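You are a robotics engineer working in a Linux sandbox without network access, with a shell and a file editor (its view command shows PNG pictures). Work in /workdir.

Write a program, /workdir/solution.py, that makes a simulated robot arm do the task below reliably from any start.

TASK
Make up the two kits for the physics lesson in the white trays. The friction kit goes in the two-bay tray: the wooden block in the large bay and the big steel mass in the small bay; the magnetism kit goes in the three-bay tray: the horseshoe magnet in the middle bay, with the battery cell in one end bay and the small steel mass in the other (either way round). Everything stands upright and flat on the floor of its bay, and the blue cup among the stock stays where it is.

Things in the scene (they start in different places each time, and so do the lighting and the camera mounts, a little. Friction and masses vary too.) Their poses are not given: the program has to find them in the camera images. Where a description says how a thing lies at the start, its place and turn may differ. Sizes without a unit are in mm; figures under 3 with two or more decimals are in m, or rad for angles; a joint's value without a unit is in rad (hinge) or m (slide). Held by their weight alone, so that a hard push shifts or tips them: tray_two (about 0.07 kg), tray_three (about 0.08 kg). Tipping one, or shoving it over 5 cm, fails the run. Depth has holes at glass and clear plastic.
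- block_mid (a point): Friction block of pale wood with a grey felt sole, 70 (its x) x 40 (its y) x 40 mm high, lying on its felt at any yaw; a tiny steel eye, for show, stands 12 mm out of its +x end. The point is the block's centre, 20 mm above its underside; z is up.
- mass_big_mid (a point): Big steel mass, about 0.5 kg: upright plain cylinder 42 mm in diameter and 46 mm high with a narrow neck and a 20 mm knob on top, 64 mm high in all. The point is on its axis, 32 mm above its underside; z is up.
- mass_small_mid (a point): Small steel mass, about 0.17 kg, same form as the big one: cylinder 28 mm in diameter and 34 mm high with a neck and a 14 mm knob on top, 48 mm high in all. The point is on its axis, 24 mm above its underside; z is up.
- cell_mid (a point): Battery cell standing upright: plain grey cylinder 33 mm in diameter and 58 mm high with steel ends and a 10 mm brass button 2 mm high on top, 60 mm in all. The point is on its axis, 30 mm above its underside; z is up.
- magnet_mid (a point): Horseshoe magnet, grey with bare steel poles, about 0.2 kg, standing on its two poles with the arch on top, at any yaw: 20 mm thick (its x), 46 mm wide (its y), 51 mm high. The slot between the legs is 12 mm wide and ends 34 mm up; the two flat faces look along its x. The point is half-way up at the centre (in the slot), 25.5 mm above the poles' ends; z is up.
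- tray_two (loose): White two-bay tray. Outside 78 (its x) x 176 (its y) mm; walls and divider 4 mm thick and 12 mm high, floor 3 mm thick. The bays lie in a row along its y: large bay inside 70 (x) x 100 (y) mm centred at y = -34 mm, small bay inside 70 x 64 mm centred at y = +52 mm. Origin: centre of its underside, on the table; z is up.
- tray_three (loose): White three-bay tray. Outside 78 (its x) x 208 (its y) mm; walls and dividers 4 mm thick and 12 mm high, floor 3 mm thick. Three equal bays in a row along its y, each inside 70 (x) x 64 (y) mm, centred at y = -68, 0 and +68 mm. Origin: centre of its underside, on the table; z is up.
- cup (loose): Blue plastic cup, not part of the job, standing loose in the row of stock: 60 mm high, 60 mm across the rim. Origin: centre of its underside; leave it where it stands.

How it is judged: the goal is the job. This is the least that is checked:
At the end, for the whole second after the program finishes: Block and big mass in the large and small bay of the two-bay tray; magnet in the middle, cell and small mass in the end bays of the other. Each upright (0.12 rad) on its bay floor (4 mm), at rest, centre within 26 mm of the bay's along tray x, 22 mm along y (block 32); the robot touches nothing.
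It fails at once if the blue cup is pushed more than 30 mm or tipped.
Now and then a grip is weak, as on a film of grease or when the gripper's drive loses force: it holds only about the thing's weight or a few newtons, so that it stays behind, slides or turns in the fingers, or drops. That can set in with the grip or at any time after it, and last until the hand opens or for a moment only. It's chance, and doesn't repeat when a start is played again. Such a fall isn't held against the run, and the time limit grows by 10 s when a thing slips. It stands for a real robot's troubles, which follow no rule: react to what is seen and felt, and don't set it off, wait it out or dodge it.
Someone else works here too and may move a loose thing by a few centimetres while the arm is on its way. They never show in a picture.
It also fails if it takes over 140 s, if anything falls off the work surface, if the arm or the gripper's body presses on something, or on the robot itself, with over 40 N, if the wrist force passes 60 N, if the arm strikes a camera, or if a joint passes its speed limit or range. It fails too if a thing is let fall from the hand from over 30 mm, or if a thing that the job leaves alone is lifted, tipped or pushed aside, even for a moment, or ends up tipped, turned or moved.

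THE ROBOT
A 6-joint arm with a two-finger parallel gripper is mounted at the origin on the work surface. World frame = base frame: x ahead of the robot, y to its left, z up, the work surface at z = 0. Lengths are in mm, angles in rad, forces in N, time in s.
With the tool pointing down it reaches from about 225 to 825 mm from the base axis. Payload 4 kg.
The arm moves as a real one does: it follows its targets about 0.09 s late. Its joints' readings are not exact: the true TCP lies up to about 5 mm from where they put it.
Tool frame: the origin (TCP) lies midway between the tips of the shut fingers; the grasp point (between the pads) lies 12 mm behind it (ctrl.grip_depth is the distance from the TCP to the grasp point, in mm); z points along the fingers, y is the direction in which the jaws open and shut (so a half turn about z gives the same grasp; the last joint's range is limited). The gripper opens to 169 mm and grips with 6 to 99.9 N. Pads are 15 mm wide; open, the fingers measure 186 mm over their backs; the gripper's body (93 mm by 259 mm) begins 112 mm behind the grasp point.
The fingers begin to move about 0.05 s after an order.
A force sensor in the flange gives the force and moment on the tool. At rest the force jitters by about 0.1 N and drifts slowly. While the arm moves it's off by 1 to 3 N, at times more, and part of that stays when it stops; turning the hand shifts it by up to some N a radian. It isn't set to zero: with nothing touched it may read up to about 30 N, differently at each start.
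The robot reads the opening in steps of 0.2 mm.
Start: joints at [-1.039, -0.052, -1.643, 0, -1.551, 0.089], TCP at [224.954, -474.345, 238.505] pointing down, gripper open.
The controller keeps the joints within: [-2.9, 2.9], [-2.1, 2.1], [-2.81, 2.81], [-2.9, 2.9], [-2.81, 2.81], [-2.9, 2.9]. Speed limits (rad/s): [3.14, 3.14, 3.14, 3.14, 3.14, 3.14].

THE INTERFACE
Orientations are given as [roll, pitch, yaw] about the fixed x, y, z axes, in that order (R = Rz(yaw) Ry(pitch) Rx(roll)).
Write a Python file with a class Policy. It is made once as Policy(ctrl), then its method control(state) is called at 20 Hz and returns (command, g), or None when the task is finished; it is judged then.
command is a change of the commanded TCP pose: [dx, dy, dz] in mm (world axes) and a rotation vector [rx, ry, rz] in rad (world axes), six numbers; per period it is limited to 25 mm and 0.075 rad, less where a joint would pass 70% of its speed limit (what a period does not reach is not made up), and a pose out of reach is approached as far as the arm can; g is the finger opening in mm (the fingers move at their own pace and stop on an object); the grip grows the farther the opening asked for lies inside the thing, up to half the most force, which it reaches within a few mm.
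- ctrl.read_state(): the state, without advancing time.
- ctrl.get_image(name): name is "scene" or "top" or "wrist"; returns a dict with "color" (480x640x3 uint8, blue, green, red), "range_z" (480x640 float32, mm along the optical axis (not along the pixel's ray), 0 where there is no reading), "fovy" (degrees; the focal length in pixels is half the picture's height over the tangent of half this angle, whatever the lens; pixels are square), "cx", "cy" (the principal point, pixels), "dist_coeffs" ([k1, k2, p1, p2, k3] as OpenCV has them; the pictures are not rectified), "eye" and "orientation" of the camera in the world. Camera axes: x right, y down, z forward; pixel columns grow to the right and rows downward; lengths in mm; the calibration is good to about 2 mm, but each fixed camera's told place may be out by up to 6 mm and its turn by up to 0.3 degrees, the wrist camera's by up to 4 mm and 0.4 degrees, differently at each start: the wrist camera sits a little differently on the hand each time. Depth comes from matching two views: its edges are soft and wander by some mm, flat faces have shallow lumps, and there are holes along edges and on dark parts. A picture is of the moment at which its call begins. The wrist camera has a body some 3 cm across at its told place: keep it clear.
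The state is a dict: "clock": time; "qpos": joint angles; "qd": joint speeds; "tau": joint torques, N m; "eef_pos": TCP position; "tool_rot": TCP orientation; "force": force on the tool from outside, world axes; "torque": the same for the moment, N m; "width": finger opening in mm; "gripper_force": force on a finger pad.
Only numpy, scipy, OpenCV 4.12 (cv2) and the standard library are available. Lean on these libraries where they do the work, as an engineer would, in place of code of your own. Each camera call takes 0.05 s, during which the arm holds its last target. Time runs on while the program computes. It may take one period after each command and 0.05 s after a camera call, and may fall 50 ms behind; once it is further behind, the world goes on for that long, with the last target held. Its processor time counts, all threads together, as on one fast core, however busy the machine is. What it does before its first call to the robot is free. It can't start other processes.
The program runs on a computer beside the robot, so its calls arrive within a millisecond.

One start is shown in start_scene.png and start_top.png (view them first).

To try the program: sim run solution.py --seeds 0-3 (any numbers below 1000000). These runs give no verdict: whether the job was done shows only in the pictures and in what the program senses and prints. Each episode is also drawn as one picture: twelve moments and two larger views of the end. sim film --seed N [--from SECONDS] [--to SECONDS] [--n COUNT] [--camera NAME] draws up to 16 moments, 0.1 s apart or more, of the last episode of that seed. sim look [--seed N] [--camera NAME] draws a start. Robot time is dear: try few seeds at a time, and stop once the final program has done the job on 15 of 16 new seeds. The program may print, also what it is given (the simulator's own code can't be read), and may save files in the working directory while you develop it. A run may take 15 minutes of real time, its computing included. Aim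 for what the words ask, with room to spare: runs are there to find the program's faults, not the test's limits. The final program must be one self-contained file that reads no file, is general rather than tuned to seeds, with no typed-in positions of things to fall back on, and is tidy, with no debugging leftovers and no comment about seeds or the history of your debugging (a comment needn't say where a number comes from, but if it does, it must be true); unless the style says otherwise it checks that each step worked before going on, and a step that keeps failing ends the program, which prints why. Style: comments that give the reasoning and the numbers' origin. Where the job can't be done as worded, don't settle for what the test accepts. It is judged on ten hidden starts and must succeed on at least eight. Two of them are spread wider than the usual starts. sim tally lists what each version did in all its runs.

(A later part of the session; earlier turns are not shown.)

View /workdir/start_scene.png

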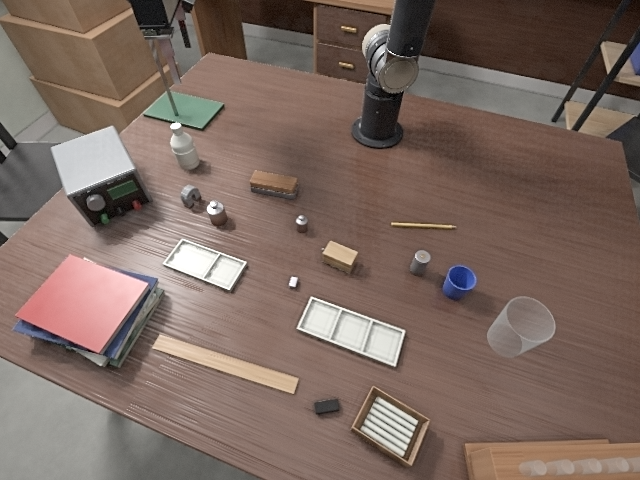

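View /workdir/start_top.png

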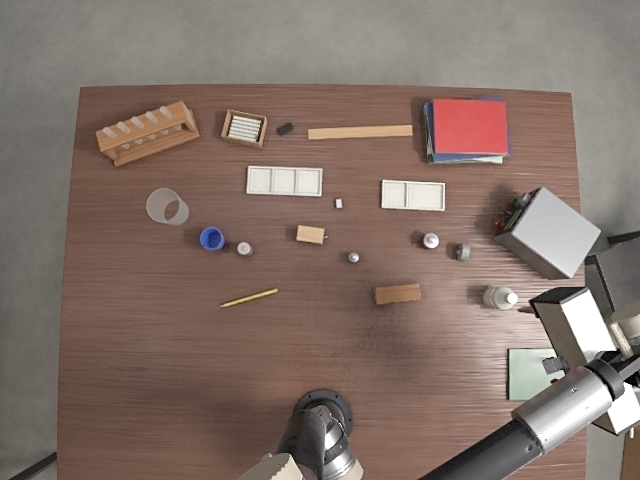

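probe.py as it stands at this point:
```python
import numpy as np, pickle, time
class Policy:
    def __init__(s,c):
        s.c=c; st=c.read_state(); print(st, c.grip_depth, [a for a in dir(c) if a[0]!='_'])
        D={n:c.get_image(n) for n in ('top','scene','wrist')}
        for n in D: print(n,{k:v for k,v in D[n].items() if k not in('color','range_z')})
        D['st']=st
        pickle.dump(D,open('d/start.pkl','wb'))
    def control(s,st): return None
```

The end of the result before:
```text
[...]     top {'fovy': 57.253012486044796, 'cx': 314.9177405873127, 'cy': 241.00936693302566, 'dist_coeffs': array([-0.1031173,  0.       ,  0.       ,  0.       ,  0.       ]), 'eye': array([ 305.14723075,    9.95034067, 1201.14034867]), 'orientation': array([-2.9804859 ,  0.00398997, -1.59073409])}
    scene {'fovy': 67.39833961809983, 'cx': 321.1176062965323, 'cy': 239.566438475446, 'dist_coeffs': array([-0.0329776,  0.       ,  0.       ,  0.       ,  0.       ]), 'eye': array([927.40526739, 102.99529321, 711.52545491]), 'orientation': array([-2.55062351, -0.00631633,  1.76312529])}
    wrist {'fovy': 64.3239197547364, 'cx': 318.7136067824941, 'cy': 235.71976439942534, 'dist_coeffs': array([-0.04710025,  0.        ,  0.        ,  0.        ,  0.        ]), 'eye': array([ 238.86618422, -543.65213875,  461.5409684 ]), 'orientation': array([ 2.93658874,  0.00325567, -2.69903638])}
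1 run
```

```bash
cd /workdir; cat > u.py <<'E'
import numpy as np, cv2, pickle
from scipy.spatial.transform import Rotation as Rot
def cloud(im):
    f=240/np.tan(np.radians(im['fovy'])/2); K=np.array([[f,0,im['cx']],[0,f,im['cy']],[0,0,1]])
    u,v=np.meshgrid(np.arange(640.),np.arange(480.))
    n=cv2.undistortPoints(np.stack([u,v],-1).reshape(-1,1,2),K,im['dist_coeffs']).reshape(480,640,2)
    d=im['range_z']; P=np.dstack([n*d[...,None],d])
    R=Rot.from_euler('xyz',im['orientation']).as_matrix()
    W=P@R.T+im['eye']; W[d==0]=np.nan
    return W
def zimg(W,lo=-10,hi=80):
    z=W[...,2]; c=cv2.applyColorMap(np.clip((np.nan_to_num(z)-lo)/(hi-lo)*255,0,255).astype(np.uint8),cv2.COLORMAP_TURBO); c[np.isnan(z)]=0; return c
E
python3 -c "
from u import *
D=pickle.load(open('d/start.pkl','rb'))
rows=[np.hstack([D[n]['color'],zimg(cloud(D[n]))]) for n in ('top','scene','wrist')]
cv2.imwrite('m.png',np.vstack(rows))
st=D['st'];R=Rot.from_euler('xyz',st['tool_rot']).as_matrix();w=D['wrist']
print(R.T@(w['eye']-st['eef_pos']));print(R.T@Rot.from_euler('xyz',w['orientation']).as_matrix())
W=cloud(D['wrist']); T=(W-st['eef_pos'])@R
for p in [(270,145),(280,435),(300,100),(320,480),(340,320)]: print(T[p])
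print('stand');
for n in ('scene','wrist'):
  W=cloud(D[n]).reshape(-1,3); m=(W[:,1]<-300)&(W[:,1]>-700)&(W[:,0]>0)&(W[:,0]<800)&(W[:,2]>50)
"

```

View /workdir/m.png

```text
[  68.94471045   17.43159289 -223.44842124]
[[ 2.12444126e-04 -9.79475806e-01 -2.01561655e-01]
 [ 9.99999973e-01  1.88571900e-04  1.37637822e-04]
 [-9.68040524e-05 -2.01561679e-01  9.79475819e-01]]
[  3.19829148 -86.59907501  -5.94015774]
[  0.22341992  84.12271604 -15.36522254]
[  3.57734847 -85.6895938  -56.3035217 ]
[  2.12140158  85.41310956 -74.82981243]
[  28.87198721   17.73604182 -144.66966633]
stand
```

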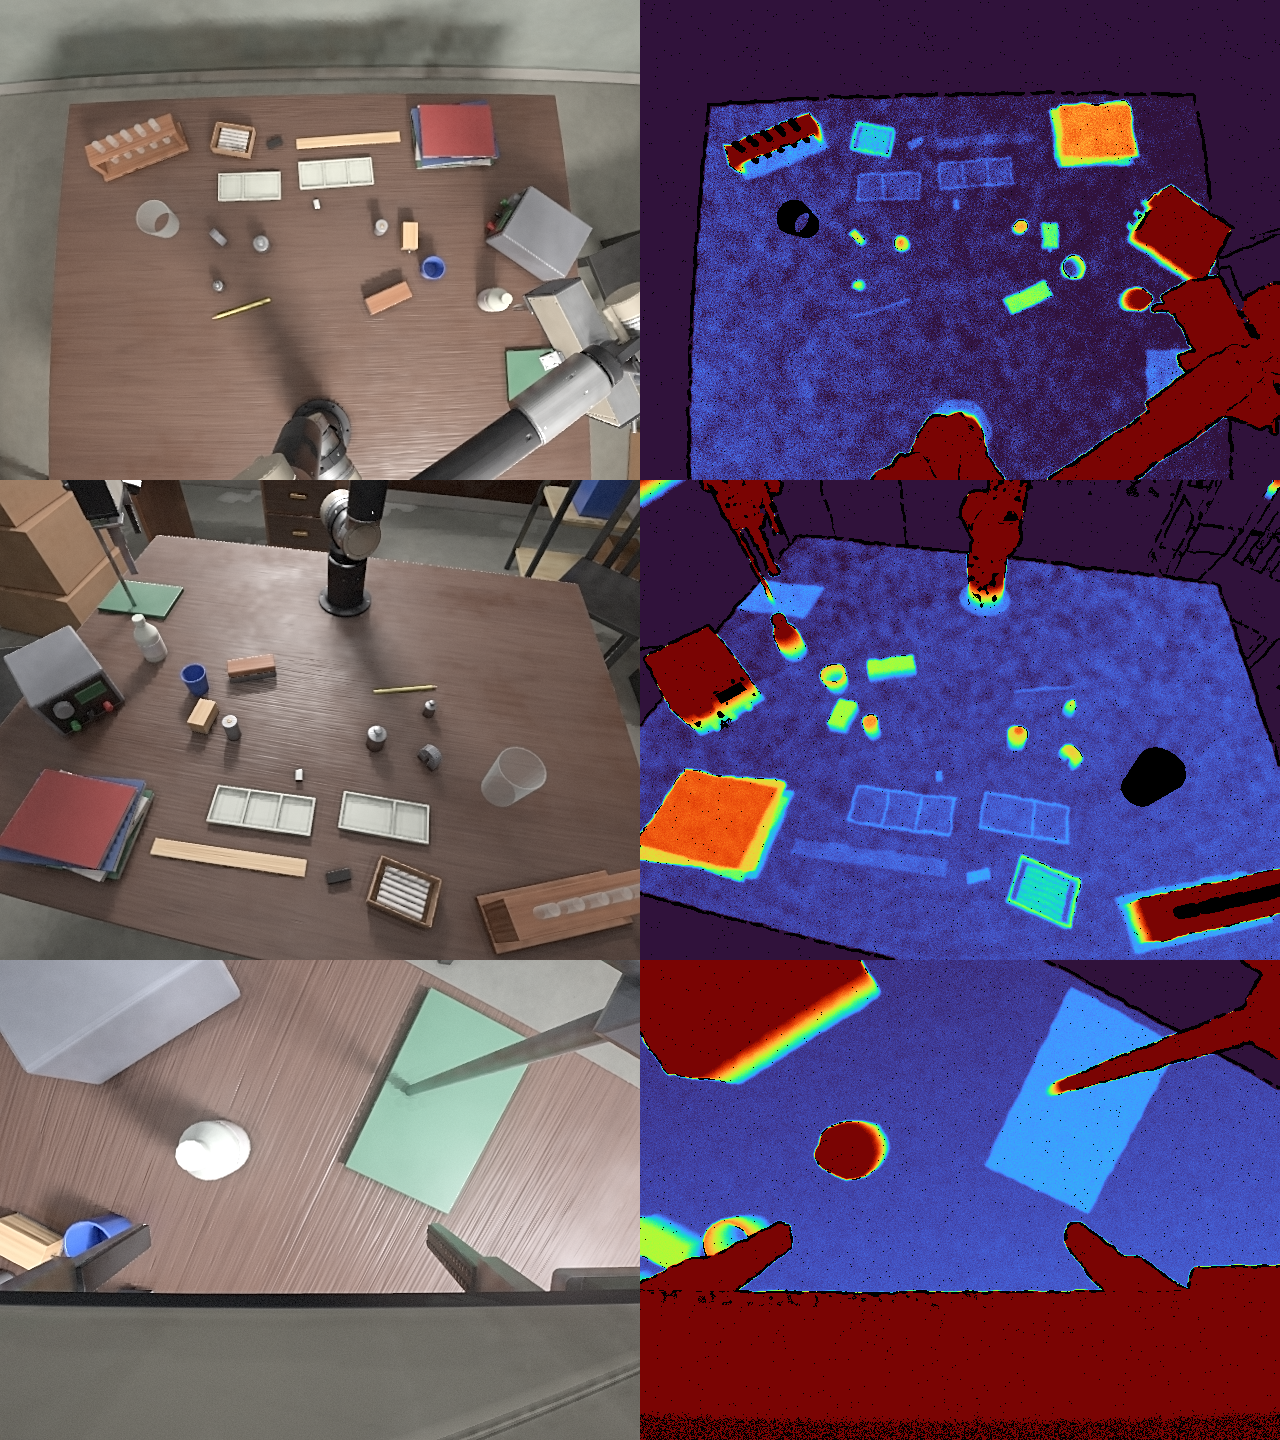

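```bash
cd /workdir; python3 -c "
from u import *
D=pickle.load(open('d/start.pkl','rb'))
for n in ('top','scene'):
  W=cloud(D[n]); z=np.nan_to_num(W[...,2])
  m=(abs(z)<12)&np.isfinite(W[...,2]); P=W[m]; A=np.c_[P[:,:2],np.ones(len(P))]; c=np.linalg.lstsq(A,P[:,2],rcond=None)[0]; print(n,c,np.std(P[:,2]-A@c),P.min(0),P.max(0))
  z=np.nan_to_num(W[...,2]-W[...,:2]@c[:2]-c[2])
  k,l=cv2.connectedComponents((z>18).astype(np.uint8))
  for i in range(1,k):
    m=l==i
    if m.sum()>20:
      r=cv2.minAreaRect(W[m][:,:2].astype(np.float32)); print(m.sum(),np.round(r[0]),np.round(r[1]),np.round(np.percentile(z[m],[50,90,99])))
W=cloud(D['wrist']);print(W[125,405],W[60,600],W[40,620],W[195,195],W[30,100])
"

```

```text
top [-1.37198082e-04  3.44685594e-03 -6.59350401e+00] 3.344483574113026 [-180.67770615 -909.6716213   -11.99972673] [946.82178229 760.08276281  11.98422395]
4920 [ 807. -398.] [203. 248.] [64. 68. 71.]
1833 [795. 534.] [114. 292.] [ 98. 103. 105.]
753 [800. 242.] [120.  89.] [22. 28. 32.]
24076 [ 204. -521.] [503. 813.] [532. 665. 670.]
157 [ 533. -168.] [36. 44.] [54. 59. 62.]
377 [ 510. -249.] [43. 69.] [35. 39. 43.]
122 [515. 279.] [48. 21.] [40. 49. 52.]
183 [494. 155.] [38. 41.] [45. 59. 66.]
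272 [ 420. -309.] [66. 69.] [35. 47. 52.]
93 [384. 274.] [30. 25.] [32. 43. 50.]
792 [ 341. -182.] [ 49. 126.] [38. 42. 45.]
617 [ 329. -478.] [96. 65.] [ 84. 123. 129.]
37 [ 158. -584.] [39. 63.] [31. 55. 64.]
23 [ 109. -547.] [84. 31.] [ 36.  98. 143.]
27 [  91. -439.] [199.  42.] [ 39. 191. 357.]
5096 [ 16. 100.] [209. 327.] [397. 653. 680.]
scene [ 1.32481131e-03  2.15588252e-03 -4.12654576e+00] 2.824887415861593 [-1148.18979908 -1529.07530347   -11.9972667 ] [ 950.40943524 1188.8815924    11.9977485 ]
478 [ -449. -1492.] [ 28. 223.] [39. 65. 78.]
2942 [  55. -653.] [762. 163.] [388. 433. 446.]
4894 [-247.   -3.] [715. 216.] [246. 347. 377.]
118 [-1005.  1133.] [ 36. 112.] [43. 68. 74.]
921 [ 280. -521.] [213.  67.] [ 70. 116. 129.]
6750 [ 476. -654.] [367. 191.] [122. 125. 126.]
840 [ 337. -193.] [ 69. 122.] [37. 40. 42.]
550 [ 410. -320.] [91. 64.] [40. 52. 55.]
616 [ 508. -261.] [56. 82.] [38. 41. 42.]
125 [381. 266.] [24. 41.] [33. 43. 48.]
289 [ 526. -182.] [61. 34.] [48. 59. 61.]
357 [494. 146.] [47. 49.] [46. 61. 65.]
317 [514. 272.] [52. 37.] [41. 49. 51.]
11457 [ 798. -416.] [201. 265.] [66. 68. 70.]
2280 [798. 233.] [116.  88.] [22. 31. 35.]
5492 [770. 529.] [ 75. 317.] [ 99. 101. 102.]
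[ 165.75286531 -618.09099418    7.44004693] [ 175.95016172 -605.53289309  343.65432456] [ 175.80147717 -610.6758113   348.03262888] [ 324.48283952 -466.50810894  126.21985994] [ 453.43500302 -560.41098259  119.33796815]
```

```bash
cd /workdir; cat > probe.py <<'E'
import numpy as np, pickle
from scipy.spatial.transform import Rotation as Rot
def down(y): return Rot.from_euler('xyz',[np.pi,0,y])
class Policy:
    def __init__(s,c):
        s.c=c; s.st=c.read_state(); s.p=np.array(s.st['eef_pos']); s.R=Rot.from_euler('xyz',s.st['tool_rot']); s.g=169; s.D={}; s.gen=s.run()
    def control(s,st):
        s.st=st; return next(s.gen,None)
    def move(s,p,R,v=300):
        p=np.array(p,float); d=p-s.p; r=(R*s.R.inv()).as_rotvec()
        n=int(max(np.linalg.norm(d)/v*1.57,np.linalg.norm(r)/.8*1.57,.3)/.05)+1
        u=np.diff((1-np.cos(np.linspace(0,np.pi,n+1)))/2)
        for k in u: yield np.r_[d*k,r*k],s.g
        s.p=p;s.R=R
        e=[]
        for i in range(8):
            yield np.zeros(6),s.g
            e.append(round(float(np.linalg.norm(s.st['eef_pos']-p)),2))
        print('move',p,e,(s.st['eef_pos']-p).round(2),s.st['force'].round(1))
    def wait(s,n):
        for i in range(n): yield np.zeros(6),s.g
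    def snap(s,k,cams=('wrist',)):
        s.D[k]={n:s.c.get_image(n) for n in cams}; s.D[k]['st']=s.c.read_state()
    def run(s):
        yield from s.move([300,-330,260],down(-.8))
        yield from s.move([470,-220,240],down(0)); s.snap('s1',('wrist','top','scene'))
        yield from s.move([480,-220,100],down(0)); s.snap('h1')
        yield from s.move([600,0,120],down(0)); s.snap('t1')
        yield from s.move([600,80,240],down(0)); s.snap('g169',('wrist','scene','top'))
        for g in (70,40,0):
            s.g=g; w=[]
            for i in range(20):
                yield np.zeros(6),s.g; w.append(round(s.st['width'],1))
            print(w); s.snap('g%d'%g,('wrist','scene'))
        s.g=70
        yield from s.move([600,80,240],down(1.57)); s.snap('gside',('wrist','scene'))
        yield from s.move([470,200,100],down(0)); s.snap('h2')
        yield from s.move([470,200,100],down(-1.57)); s.snap('h3')
        s.g=0
        yield from s.move([480,0,100],down(0))
        yield from s.move([480,0,12],down(0)); s.snap('low')
        f0=s.st['force'][2]
        for i in range(50):
            s.p[2]-=.4; yield np.array([0,0,-.4,0,0,0]),s.g
            f=s.st['force'][2]-f0; print(round(s.p[2],1),round(s.st['eef_pos'][2],2),round(f,1),end=' | ')
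            if f>12: break
        yield from s.move([480,0,100],down(0))
        pickle.dump(s.D,open('d/p1.pkl','wb'))
E
sim run probe.py --seeds 1
python3 -c "
from u import *
D=pickle.load(open('d/p1.pkl','rb'))
rows=[np.hstack([D[n]['wrist']['color'][:340],zimg(cloud(D[n]['wrist']))[:340]]) for n in ('s1','h1','t1','h2','h3')]
cv2.imwrite('m.png',np.vstack(rows))
cv2.imwrite('m2.png',np.vstack([np.hstack([D[n][c]['color'] for n,c in r]) for r in [[('g169','scene'),('gside','scene')],[('g70','scene'),('g70','wrist')],[('g0','wrist'),('s1','top')]]]))
"
```

View /workdir/m.png

View /workdir/m2.png

```text
seed 1: ran (30.5 s)
  peaks (forces smoothed over 0.04 s; joint_speed as a share of its limit): {'wrist_N': 12.86, 'joint_speed': 0.32}
  printed:
    move [ 300. -330.  260.] [2.1, 1.61, 1.29, 1.15, 1.07, 1.0, 0.98, 1.0] [-0.33 -0.69  0.64] [ 3.3 -8.9 -4.1]
    move [ 470. -220.  240.] [1.42, 1.24, 1.26, 1.28, 1.49, 1.6, 1.58, 1.58] [-1.36 -0.78  0.22] [ 4.1 -3.6 -4.4]
    move [ 480. -220.  100.] [3.15, 2.2, 2.02, 1.9, 1.78, 1.63, 1.52, 1.41] [-0.39 -1.29  0.41] [ 4.2 -3.1 -4.9]
    move [600.   0. 120.] [1.32, 0.85, 0.91, 1.16, 1.56, 2.13, 2.14, 2.17] [-1.99 -0.87  0.11] [ 3.9 -3.1 -4.8]
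    move [600.  80. 240.] [1.63, 1.39, 1.6, 1.77, 1.77, 1.77, 1.77, 1.73] [-0.94 -1.25  0.74] [ 4.2 -3.4 -4.8]
    [168.9, 163.6, 153.4, 141.6, 129.2, 116.8, 104.1, 91.5, 79.2, 73.2, 71.2, 70.5, 70.1, 70.1, 70.1, 70.1, 70.1, 70.1, 70.1, 70.1]
    [70.1, 64.6, 54.4, 45.2, 41.9, 40.6, 40.3, 40.1, 40.1, 40.1, 40.1, 40.1, 40.1, 40.1, 40.1, 40.1, 40.1, 40.1, 40.1, 40.1]
    [40.1, 34.6, 24.3, 12.6, 4.4, 1.5, 0.5, 0.5, 0.5, 0.5, 0.5, 0.5, 0.5, 0.5, 0.5, 0.5, 0.5, 0.5, 0.5, 0.5]
    move [600.  80. 240.] [1.06, 1.09, 1.17, 1.23, 1.29, 1.32, 1.29, 1.25] [-0.1  -1.08  0.63] [-4.2  2.7 -5.1]
    move [470. 200. 100.] [1.28, 1.27, 1.28, 1.28, 1.29, 1.29, 1.3, 1.3] [-0.65 -1.08  0.31] [ 4.6 -2.8 -4.1]
    move [470. 200. 100.] [1.55, 1.51, 1.47, 1.47, 1.45, 1.43, 1.44, 1.42] [-0.62 -1.28  0.14] [ -1.1 -11.5  -4.4]
    move [480.   0. 100.] [1.53, 1.54, 1.61, 1.66, 1.7, 1.75, 1.77, 1.8] [-0.66 -1.66  0.22] [ 4.8 -2.7 -4.6]
    move [480.   0.  12.] [3.47, 2.18, 1.79, 1.42, 1.23, 1.1, 1.03, 1.01] [-0.63 -0.64  0.46] [ 4.4 -3.2 -4.8]
    11.6 12.3 0.2 | 11.2 12.13 0.1 | 10.8 11.87 -0.1 | 10.4 11.61 0.0 | 10.0 11.35 -0.2 | 9.6 10.95 0.1 | 9.2 10.47 0.1 | 8.8 9.99 0.7 | 8.4 9.51 0.4 | 8.0 9.04 0.2 | 7.6 8.6 0.7 | 7.2 8.16 0.7 | 6.8 7.73 0.7 | 6.4 7.31 0.2 | 6.0 6.9 0.1 | 5.6 6.5 0.6 | 5.2 6.11 0.2 | 4.8 5.69 0.1 | 4.4 5.28 0.2 | 4.0 4.88 0.2 | 3.6 4.48 -0.1 | 3.2 4.07 0.6 | 2.8 3.68 -0.0 | 2.4 3.28 -0.4 | 2.0 2.89 0.0 | 1.6 2.47 0.2 | 1.2 2.08 0.2 | 0.8 1.67 -0.1 | 0.4 1.27 0.4 | -0.0 0.87 0.6 | -0.4 0.48 0.3 | -0.8 0.07 0.5 | -1.2 -0.33 0.1 | -1.6 -0.73 0.0 | -2.0 -1.13 0.6 | -2.4 -1.52 0.4 | -2.8 -1.88 4.3 | -3.2 -1.9 6.8 | -3.6 -1.93 9.5 | -4.0 -1.94 12.0 | move [480.   0. 100.] [4.89, 3.0, 2.8, 2.84, 2.75, 2.51, 2.23, 1.97] [-1.3  -1.16 -0.91] [ 4.9 -2.7 -5.1]
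seed 1 drawn, picture: /workdir/pics/film_2_1.png
1 run
```

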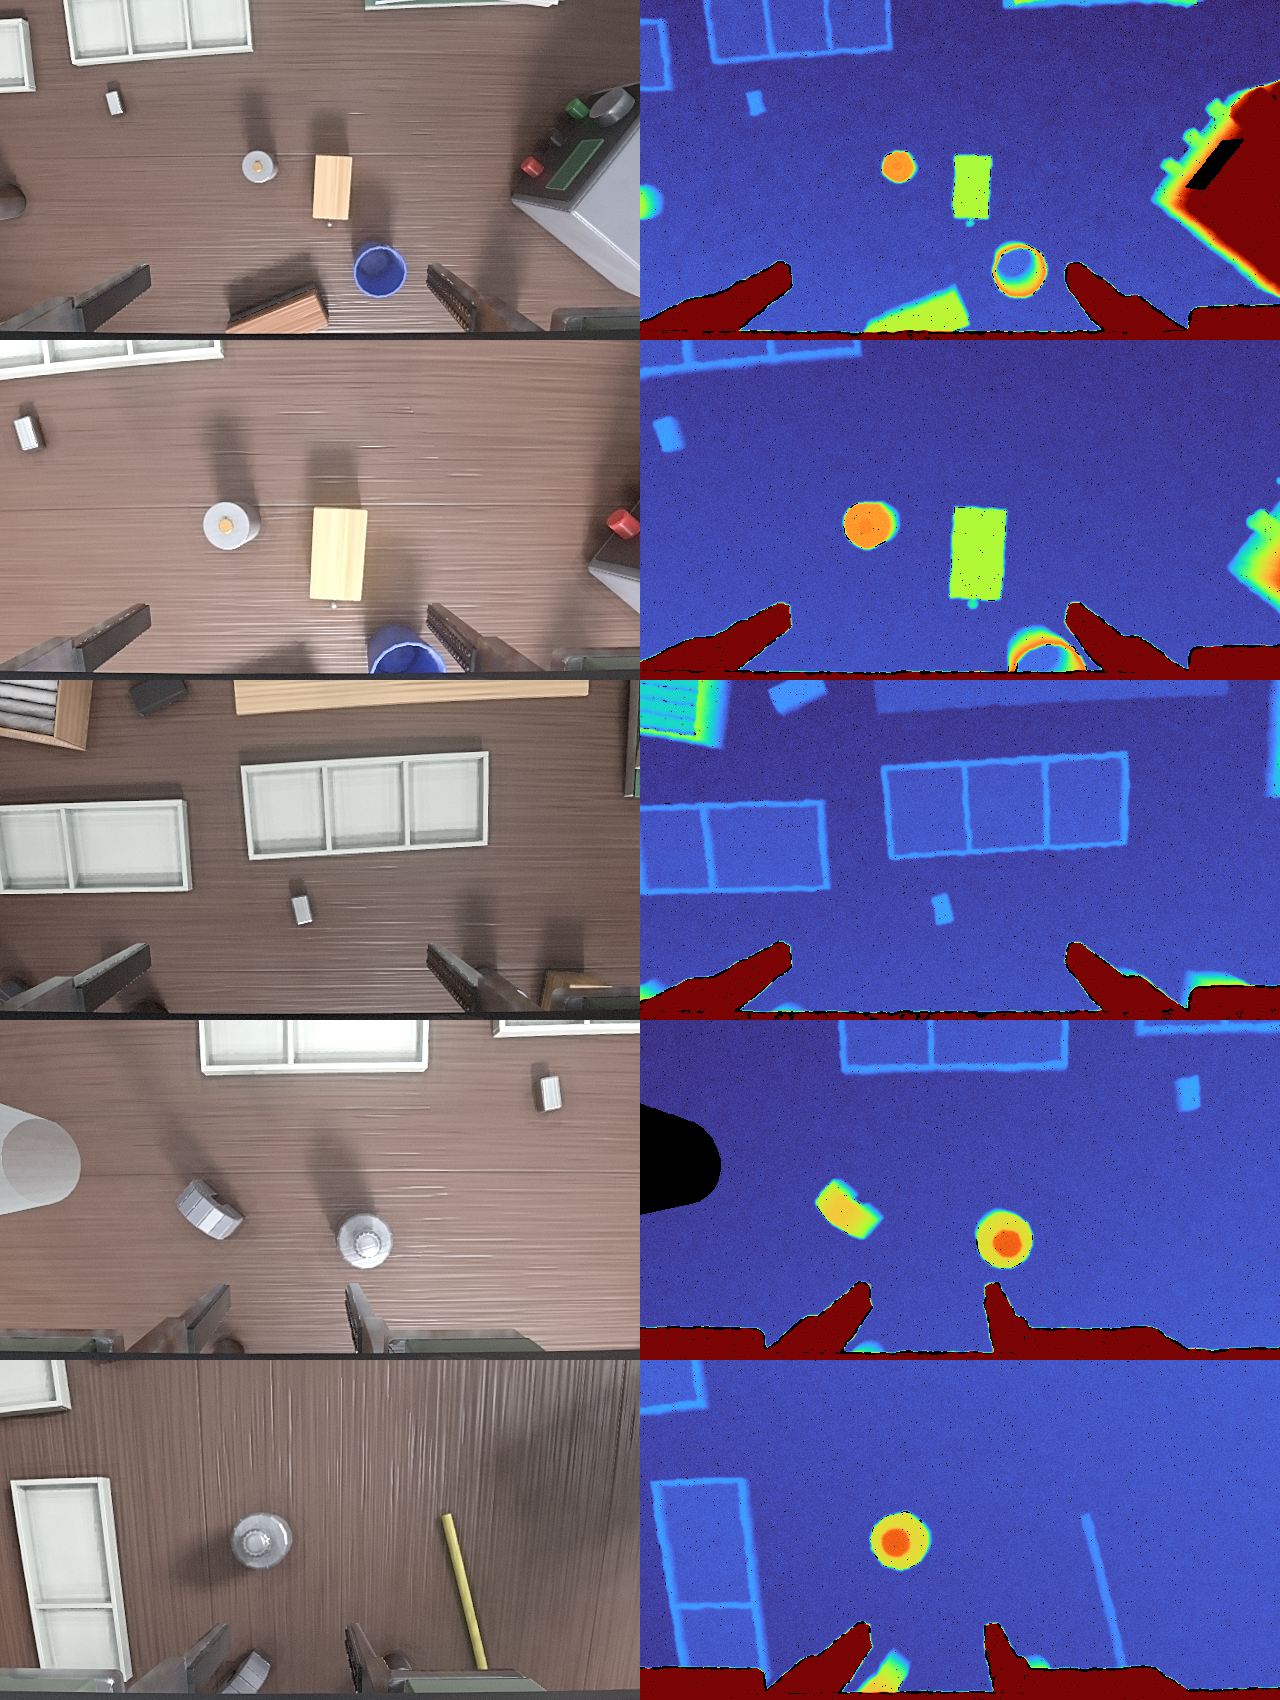

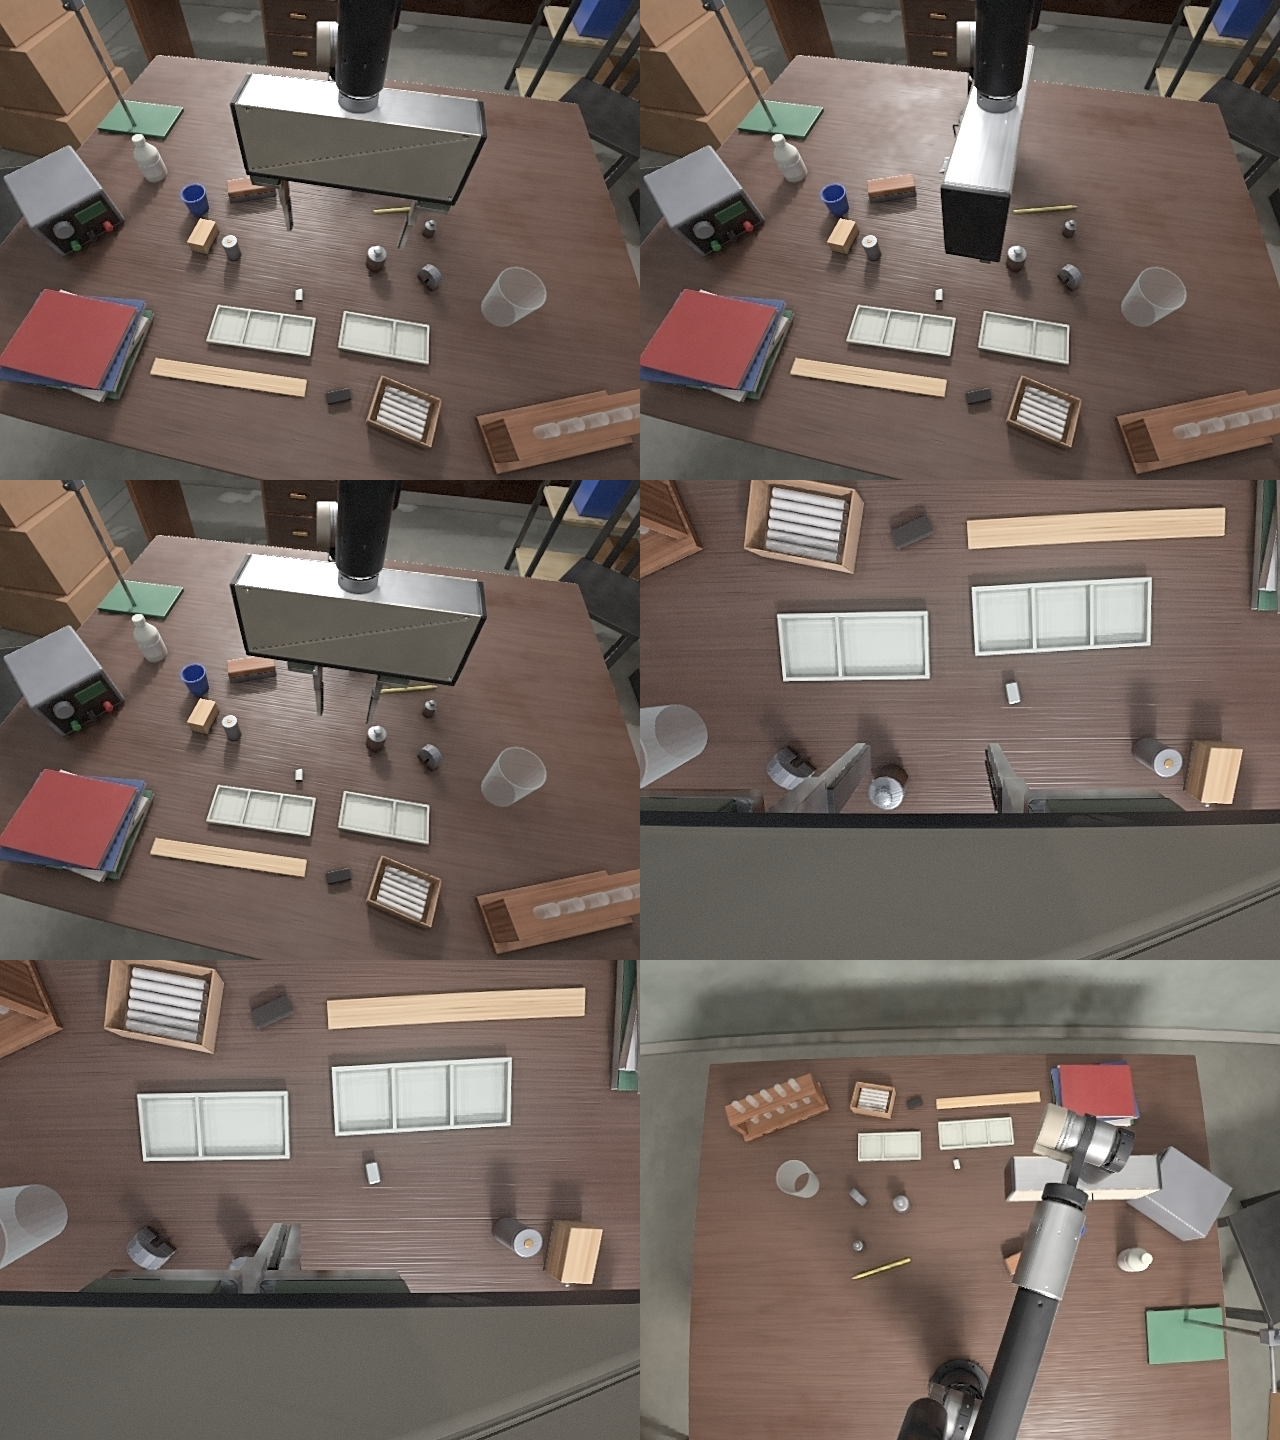

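```bash
cd /workdir; cat > a.py <<'E'
from u import *
D=pickle.load(open('d/p1.pkl','rb'))
rows=[]
for k in ('g169','g70','g0','gside'):
    st=D[k]['st'];R=Rot.from_euler('xyz',st['tool_rot']).as_matrix()
    im=np.full((400,1100,3),255,np.uint8)
    for c,col in (('scene',(255,0,0)),('wrist',(0,0,255))):
        T=((cloud(D[k][c])-st['eef_pos'])@R).reshape(-1,3)
        T=T[(abs(T[:,0])<80)&(abs(T[:,1])<170)&(T[:,2]<15)&(T[:,2]>-180)]
        im[((T[:,2]+182)*2).astype(int),((T[:,1]+175)*2).astype(int)]=col
        im[((T[:,2]+182)*2).astype(int),((T[:,0]+450)*2).astype(int)]=col
    for z in range(-180,1,20): cv2.line(im,(0,(z+182)*2),(1100,(z+182)*2),(200,200,200)); cv2.putText(im,str(z),(0,(z+182)*2),0,.4,(0,0,0))
    for y in list(range(-160,161,20)): cv2.line(im,((y+175)*2,0),((y+175)*2,400),(200,200,200) if y else (0,0,0))
    for y in list(range(-80,81,20)): cv2.line(im,((y+450)*2,0),((y+450)*2,400),(200,200,200) if y else (0,0,0))
    rows.append(im)
cv2.imwrite('m.png',np.vstack(rows))
for k in D:
    st=D[k]['st'];R=Rot.from_euler('xyz',st['tool_rot']).as_matrix()
    W=cloud(D[k]['wrist']);T=((W-st['eef_pos'])@R).reshape(-1,3); w=st['width']
    o=[]
    for s in (-1,1):
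        m=(abs(T[:,0])<20)&(abs(T[:,1]*s-w/2-3)<15)&(T[:,2]<8)&(T[:,2]>-35)
        P=T[m]; o+=[m.sum(),np.percentile(P[:,0],[2,50,98]).round(1),np.percentile(P[:,1]-s*w/2,[2,50,98]).round(1),np.percentile(P[:,2],98).round(1)]
    P=W[abs(W[...,2])<8];A=np.c_[P[:,:2]-st['eef_pos'][:2],np.ones(len(P))]
    for _ in range(3):
        c=np.linalg.lstsq(A,P[:,2],rcond=None)[0];m=abs(P[:,2]-A@c)<2.5;A=A[m];P=P[m]
    print(k,round(w),*o,c.round(4),np.std(P[:,2]-A@c).round(2))
c=D['g70']['wrist']['color'][240:340,130:430];W=cloud(D['g70']['wrist'])
st=D['g70']['st'];R=Rot.from_euler('xyz',st['tool_rot']).as_matrix();T=(W-st['eef_pos'])@R
cv2.imwrite('m2.png',cv2.resize(np.vstack([c,zimg(T,-100,20)[240:340,130:430]]),None,fx=4,fy=4,interpolation=0))
E
python3 a.py
```

View /workdir/m.png

View /workdir/m2.png

```text
s1 169 902 [-11.3   1.3   5.8] [-12.9  -1.9  -0.9] 0.9 626 [-13.2   3.2   6.4] [-1.9 -0.5 11.1] 0.1 [-1.0600e-02  2.1000e-03 -3.1148e+00] 0.9
h1 169 895 [-11.    1.2   5.9] [-13.   -1.9  -1. ] 3.1 661 [-11.5   2.9   6.5] [-1.6 -0.2 11.6] 2.5 [-1.1400e-02  1.9000e-03 -2.9358e+00] 0.76
t1 169 943 [-12.9   1.3   5.9] [-14.4  -2.2  -1.2] -0.3 674 [-11.5   3.    6.5] [-1.9 -0.6 11.9] 3.0 [-5.1000e-03 -2.0000e-04 -2.7521e+00] 1.1
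g169 169 916 [-12.7   1.2   6.1] [-13.1  -1.7  -0.7] -0.8 657 [-14.7   2.9   6.6] [-1.6 -0.2 11.5] 3.2 [-0.0084 -0.0034 -3.1766] 0.93
g70 70 587 [-13.    3.8   6.2] [-12.6  -2.5  -0.8] 0.8 332 [-13.5   5.8   7. ] [-2.2  1.3  7.9] 3.9 [-0.0082 -0.0035 -3.1846] 0.93
g40 40 541 [-12.3   4.6   6.4] [-12.5  -3.3  -1.5] 3.2 276 [-11.6   5.6   6.3] [-1.8  2.1  7.1] 4.7 [-0.0082 -0.0035 -3.1796] 0.94
g0 1 552 [-0.1  5.7  6.5] [-12.1  -2.4   7. ] 1.0 536 [1.4 5.7 6.5] [-11.2  -2.7   6.4] 0.6 [-0.0083 -0.0034 -3.1781] 0.93
gside 70 597 [-11.2   3.7   6.3] [-14.9  -2.1  -0.7] 5.0 350 [-8.6  5.6  6.7] [-2.   1.5 11.2] 0.7 [-0.0093 -0.0065 -3.3001] 0.9
h2 70 629 [-10.4   3.3   6.3] [-13.2  -2.2  -0.8] 4.4 361 [-12.    5.6   6.6] [-2.   1.4 12.9] 3.3 [-0.0076 -0.0056 -2.8721] 0.78
h3 70 613 [-13.    3.4   6.1] [-12.9  -2.3  -1.1] 0.7 352 [-10.1   5.6   6.8] [-2.   1.4 10.6] 5.7 [-0.0036 -0.0037 -2.5101] 0.86
low 1 695 [-13.5   5.7   6.7] [-15.4  -2.2   7.3] 6.0 652 [-14.3   5.8   6.7] [-11.1  -2.1   7. ] 5.7 [-1.0700e-02 -2.1000e-03 -2.6067e+00] 0.7
```

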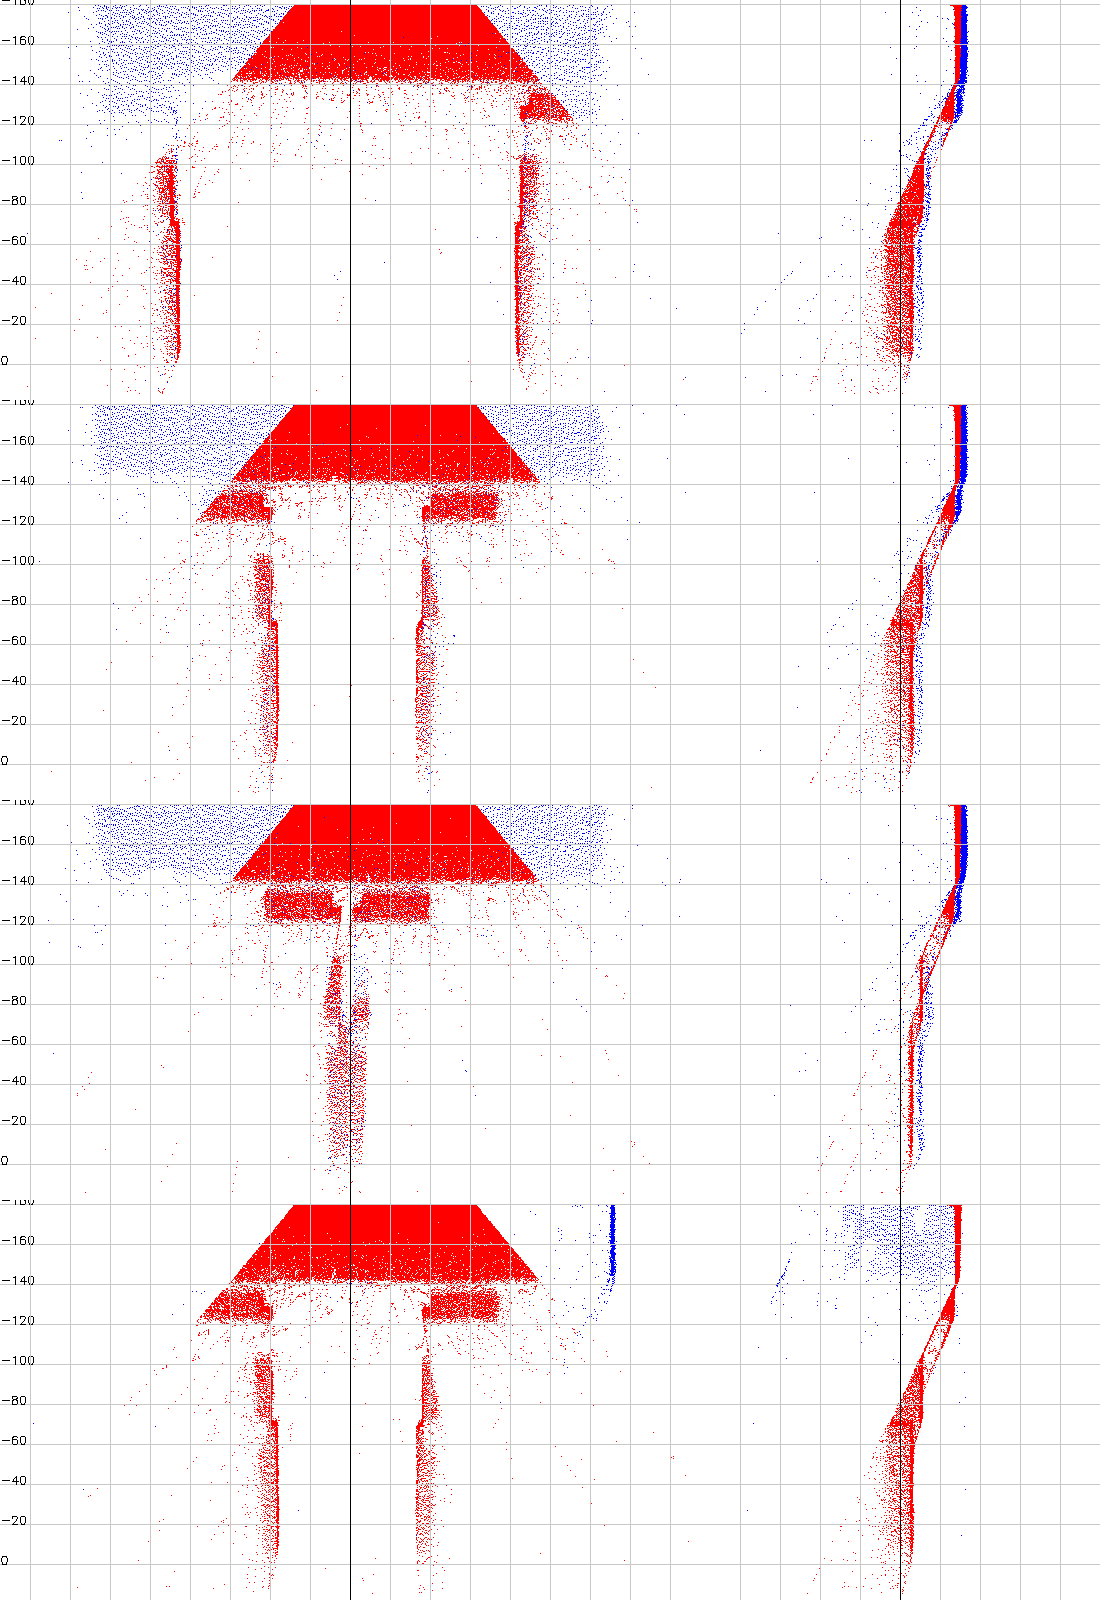

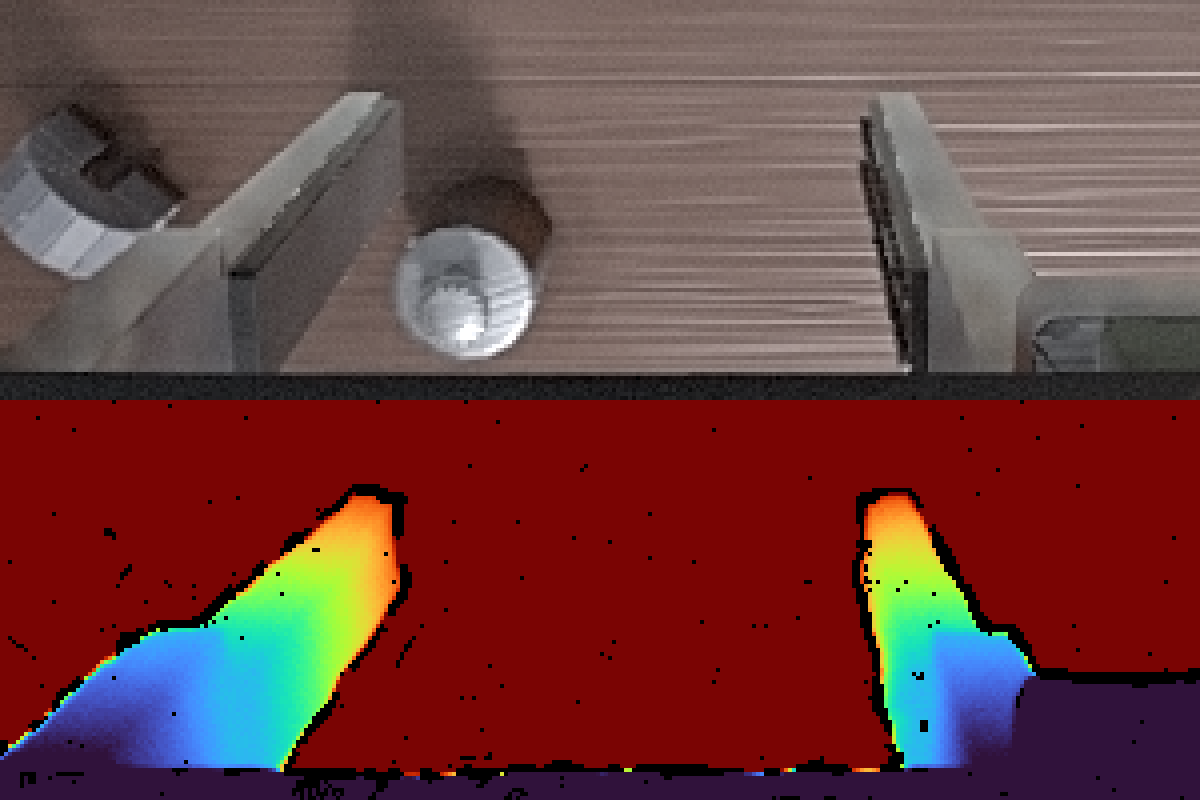

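```bash
cd /workdir; cat > a.py <<'E'
from u import *
D=pickle.load(open('d/p1.pkl','rb'))
im=np.full((480,1600,3),255,np.uint8)
def pts(k,c,r):
    W=cloud(D[k]['wrist']).reshape(-1,3);W=W[(np.linalg.norm(W[:,:2]-c,axis=1)<r)&(W[:,2]<75)];W[:,2]+=3;return W
for i,(k,c) in enumerate([('h2',(494,150)),('h1',(531,-176))]):
    P=pts(k,c,40);c=P[P[:,2]>54][:,:2].mean(0);print(c);r=np.linalg.norm(P[:,:2]-c,axis=1)
    im[(450-P[:,2]*6).astype(int).clip(0,479),(r*6+i*300).astype(int)]=0
for i,(k,c) in enumerate([('h2',(515,275)),('h1',(508,-255))]):
    P=pts(k,c,52);Q=P[P[:,2]>30][:,:2];c=Q.mean(0);a=np.linalg.svd(Q-c,full_matrices=False)[2][0];print(c,a)
    im[(450-P[:,2]*6).astype(int).clip(0,479),((P[:,:2]-c)@a*(6 if i==0 else 4)+900+i*450).astype(int).clip(0,1599)]=0
for z in range(0,71,10): cv2.line(im,(0,450-z*6),(1600,450-z*6),(200,200,200))
cv2.imwrite('m.png',im)
E
python3 a.py
```

View /workdir/m.png

```text
[492.34123839 147.6722696 ]
[ 529.99562272 -174.26778828]
[514.24503378 265.39899585] [-0.6757632  -0.73711878]
[ 506.91515249 -253.13547685] [-0.99908161  0.0428479 ]
```

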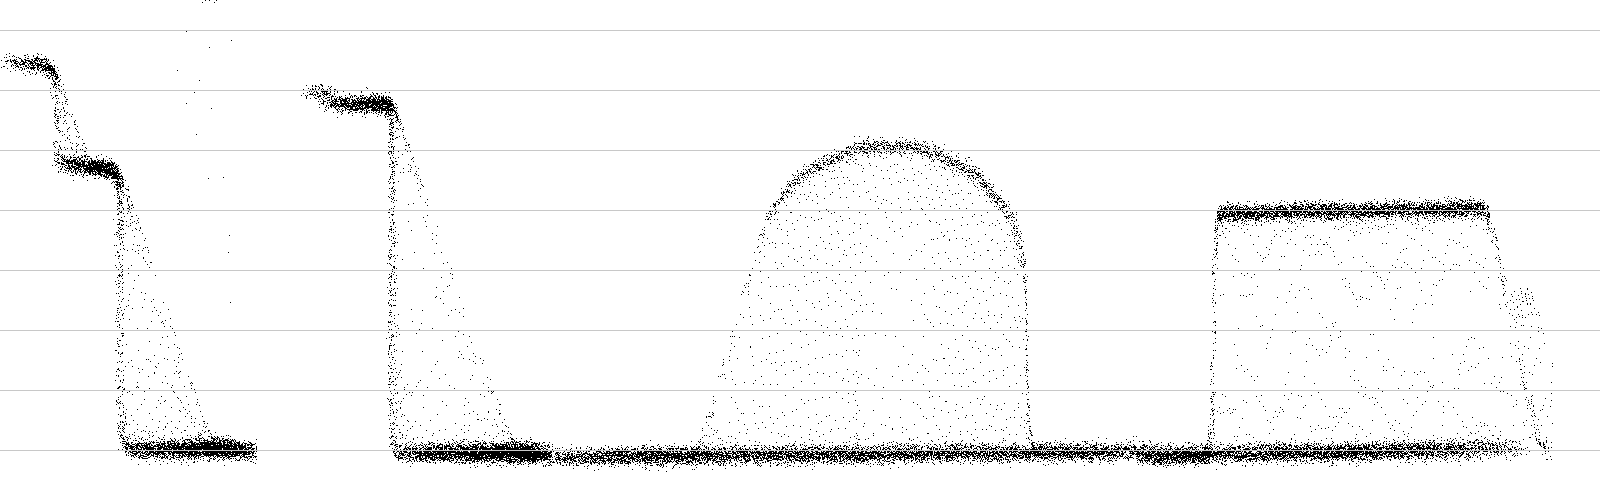

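```bash
cd /workdir; cat > a.py <<'E'
from u import *
from scipy.optimize import least_squares
D=pickle.load(open('d/p1.pkl','rb'));S=[D[k]['st'] for k in D]+[pickle.load(open('d/start.pkl','rb'))['st']]
for s in S: print(s['qpos'].round(2),s['eef_pos'].round(),s['tool_rot'].round(2))
def fk(q,a,sg):
    h,l1,l2,e,l3,o,o2=a
    R=Rot.from_euler('z',q[0]);p=np.array([0,0,h])
    R=R*Rot.from_euler('y',-q[1]);p=p+R.apply([0,o2,l1])
    R=R*Rot.from_euler('y',-q[2]);p=p+R.apply([e,0,l2])
    R=R*Rot.from_euler('z',sg*q[3]);p=p+R.apply([0,o,0])
    R=R*Rot.from_euler('y',-q[4]);p=p+R.apply([0,0,l3]);R=R*Rot.from_euler('z',q[5])
    return p,R
for sg in(1,-1):
    r=least_squares(lambda a:np.concatenate([fk(s['qpos'],a,sg)[0]-s['eef_pos'] for s in S]),[200,400,400,0,400,0,0]);print(r.x.round(1),abs(r.fun).max())
    print([(fk(s['qpos'],r.x,sg)[1].inv()*Rot.from_euler('xyz',s['tool_rot'])).as_rotvec().round(2) for s in S[-4:]])
E
python3 a.py
```

```text
[-0.35 -0.07 -1.66 -0.   -1.55 -0.35] [ 469. -221.  240.] [ 3.14 -0.    0.  ]
[-0.34  0.   -1.85 -0.   -1.29 -0.34] [ 480. -221.  100.] [ 3.14 -0.    0.  ]
[ 0.08  0.16 -1.64 -0.   -1.34  0.08] [598.  -1. 120.] [3.14 0.   0.  ]
[ 0.21  0.14 -1.44 -0.   -1.56  0.21] [599.  79. 240.] [ 3.14 -0.    0.  ]
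[ 0.21  0.14 -1.44 -0.   -1.56  0.21] [599.  79. 240.] [ 3.14 -0.    0.  ]
[ 0.21  0.14 -1.44 -0.   -1.56  0.21] [599.  79. 240.] [ 3.14 -0.    0.  ]
[ 0.21  0.14 -1.44 -0.   -1.56  0.21] [599.  79. 240.] [ 3.14 -0.    0.  ]
[ 0.21  0.14 -1.44  0.   -1.56 -1.36] [600.  79. 240.] [ 3.14 -0.    1.57]
[ 0.5  -0.04 -1.89 -0.   -1.29  0.5 ] [469. 199. 100.] [ 3.14 -0.   -0.  ]
[ 0.49 -0.04 -1.88 -0.   -1.3   2.06] [469. 199. 100.] [ 3.14 -0.   -1.57]
[ 0.1  -0.03 -2.06 -0.   -1.12  0.1 ] [479.  -1.  12.] [ 3.14 -0.    0.  ]
[-1.04 -0.05 -1.64  0.   -1.55  0.09] [ 226. -473.  238.] [-3.14  0.   -1.13]
[  9584.8 -18224.1    545.2    -24.6  -8912.4   2587.   -2653.7] 77.61212198814542
[array([ 0.11, -0.06, -3.14]), array([-0.05, -0.1 , -3.14]), array([ 0.11, -0.01, -3.14]), array([-0.16,  0.01,  3.14])]
[  9628.6 -18311.9    545.4    -24.   -8957.3  -2535.1   2507.1] 77.32420999057581
[array([-0.12,  0.05,  3.14]), array([0.05, 0.1 , 3.14]), array([-0.11, -0.  ,  3.14]), array([ 0.16, -0.03, -3.14])]
```

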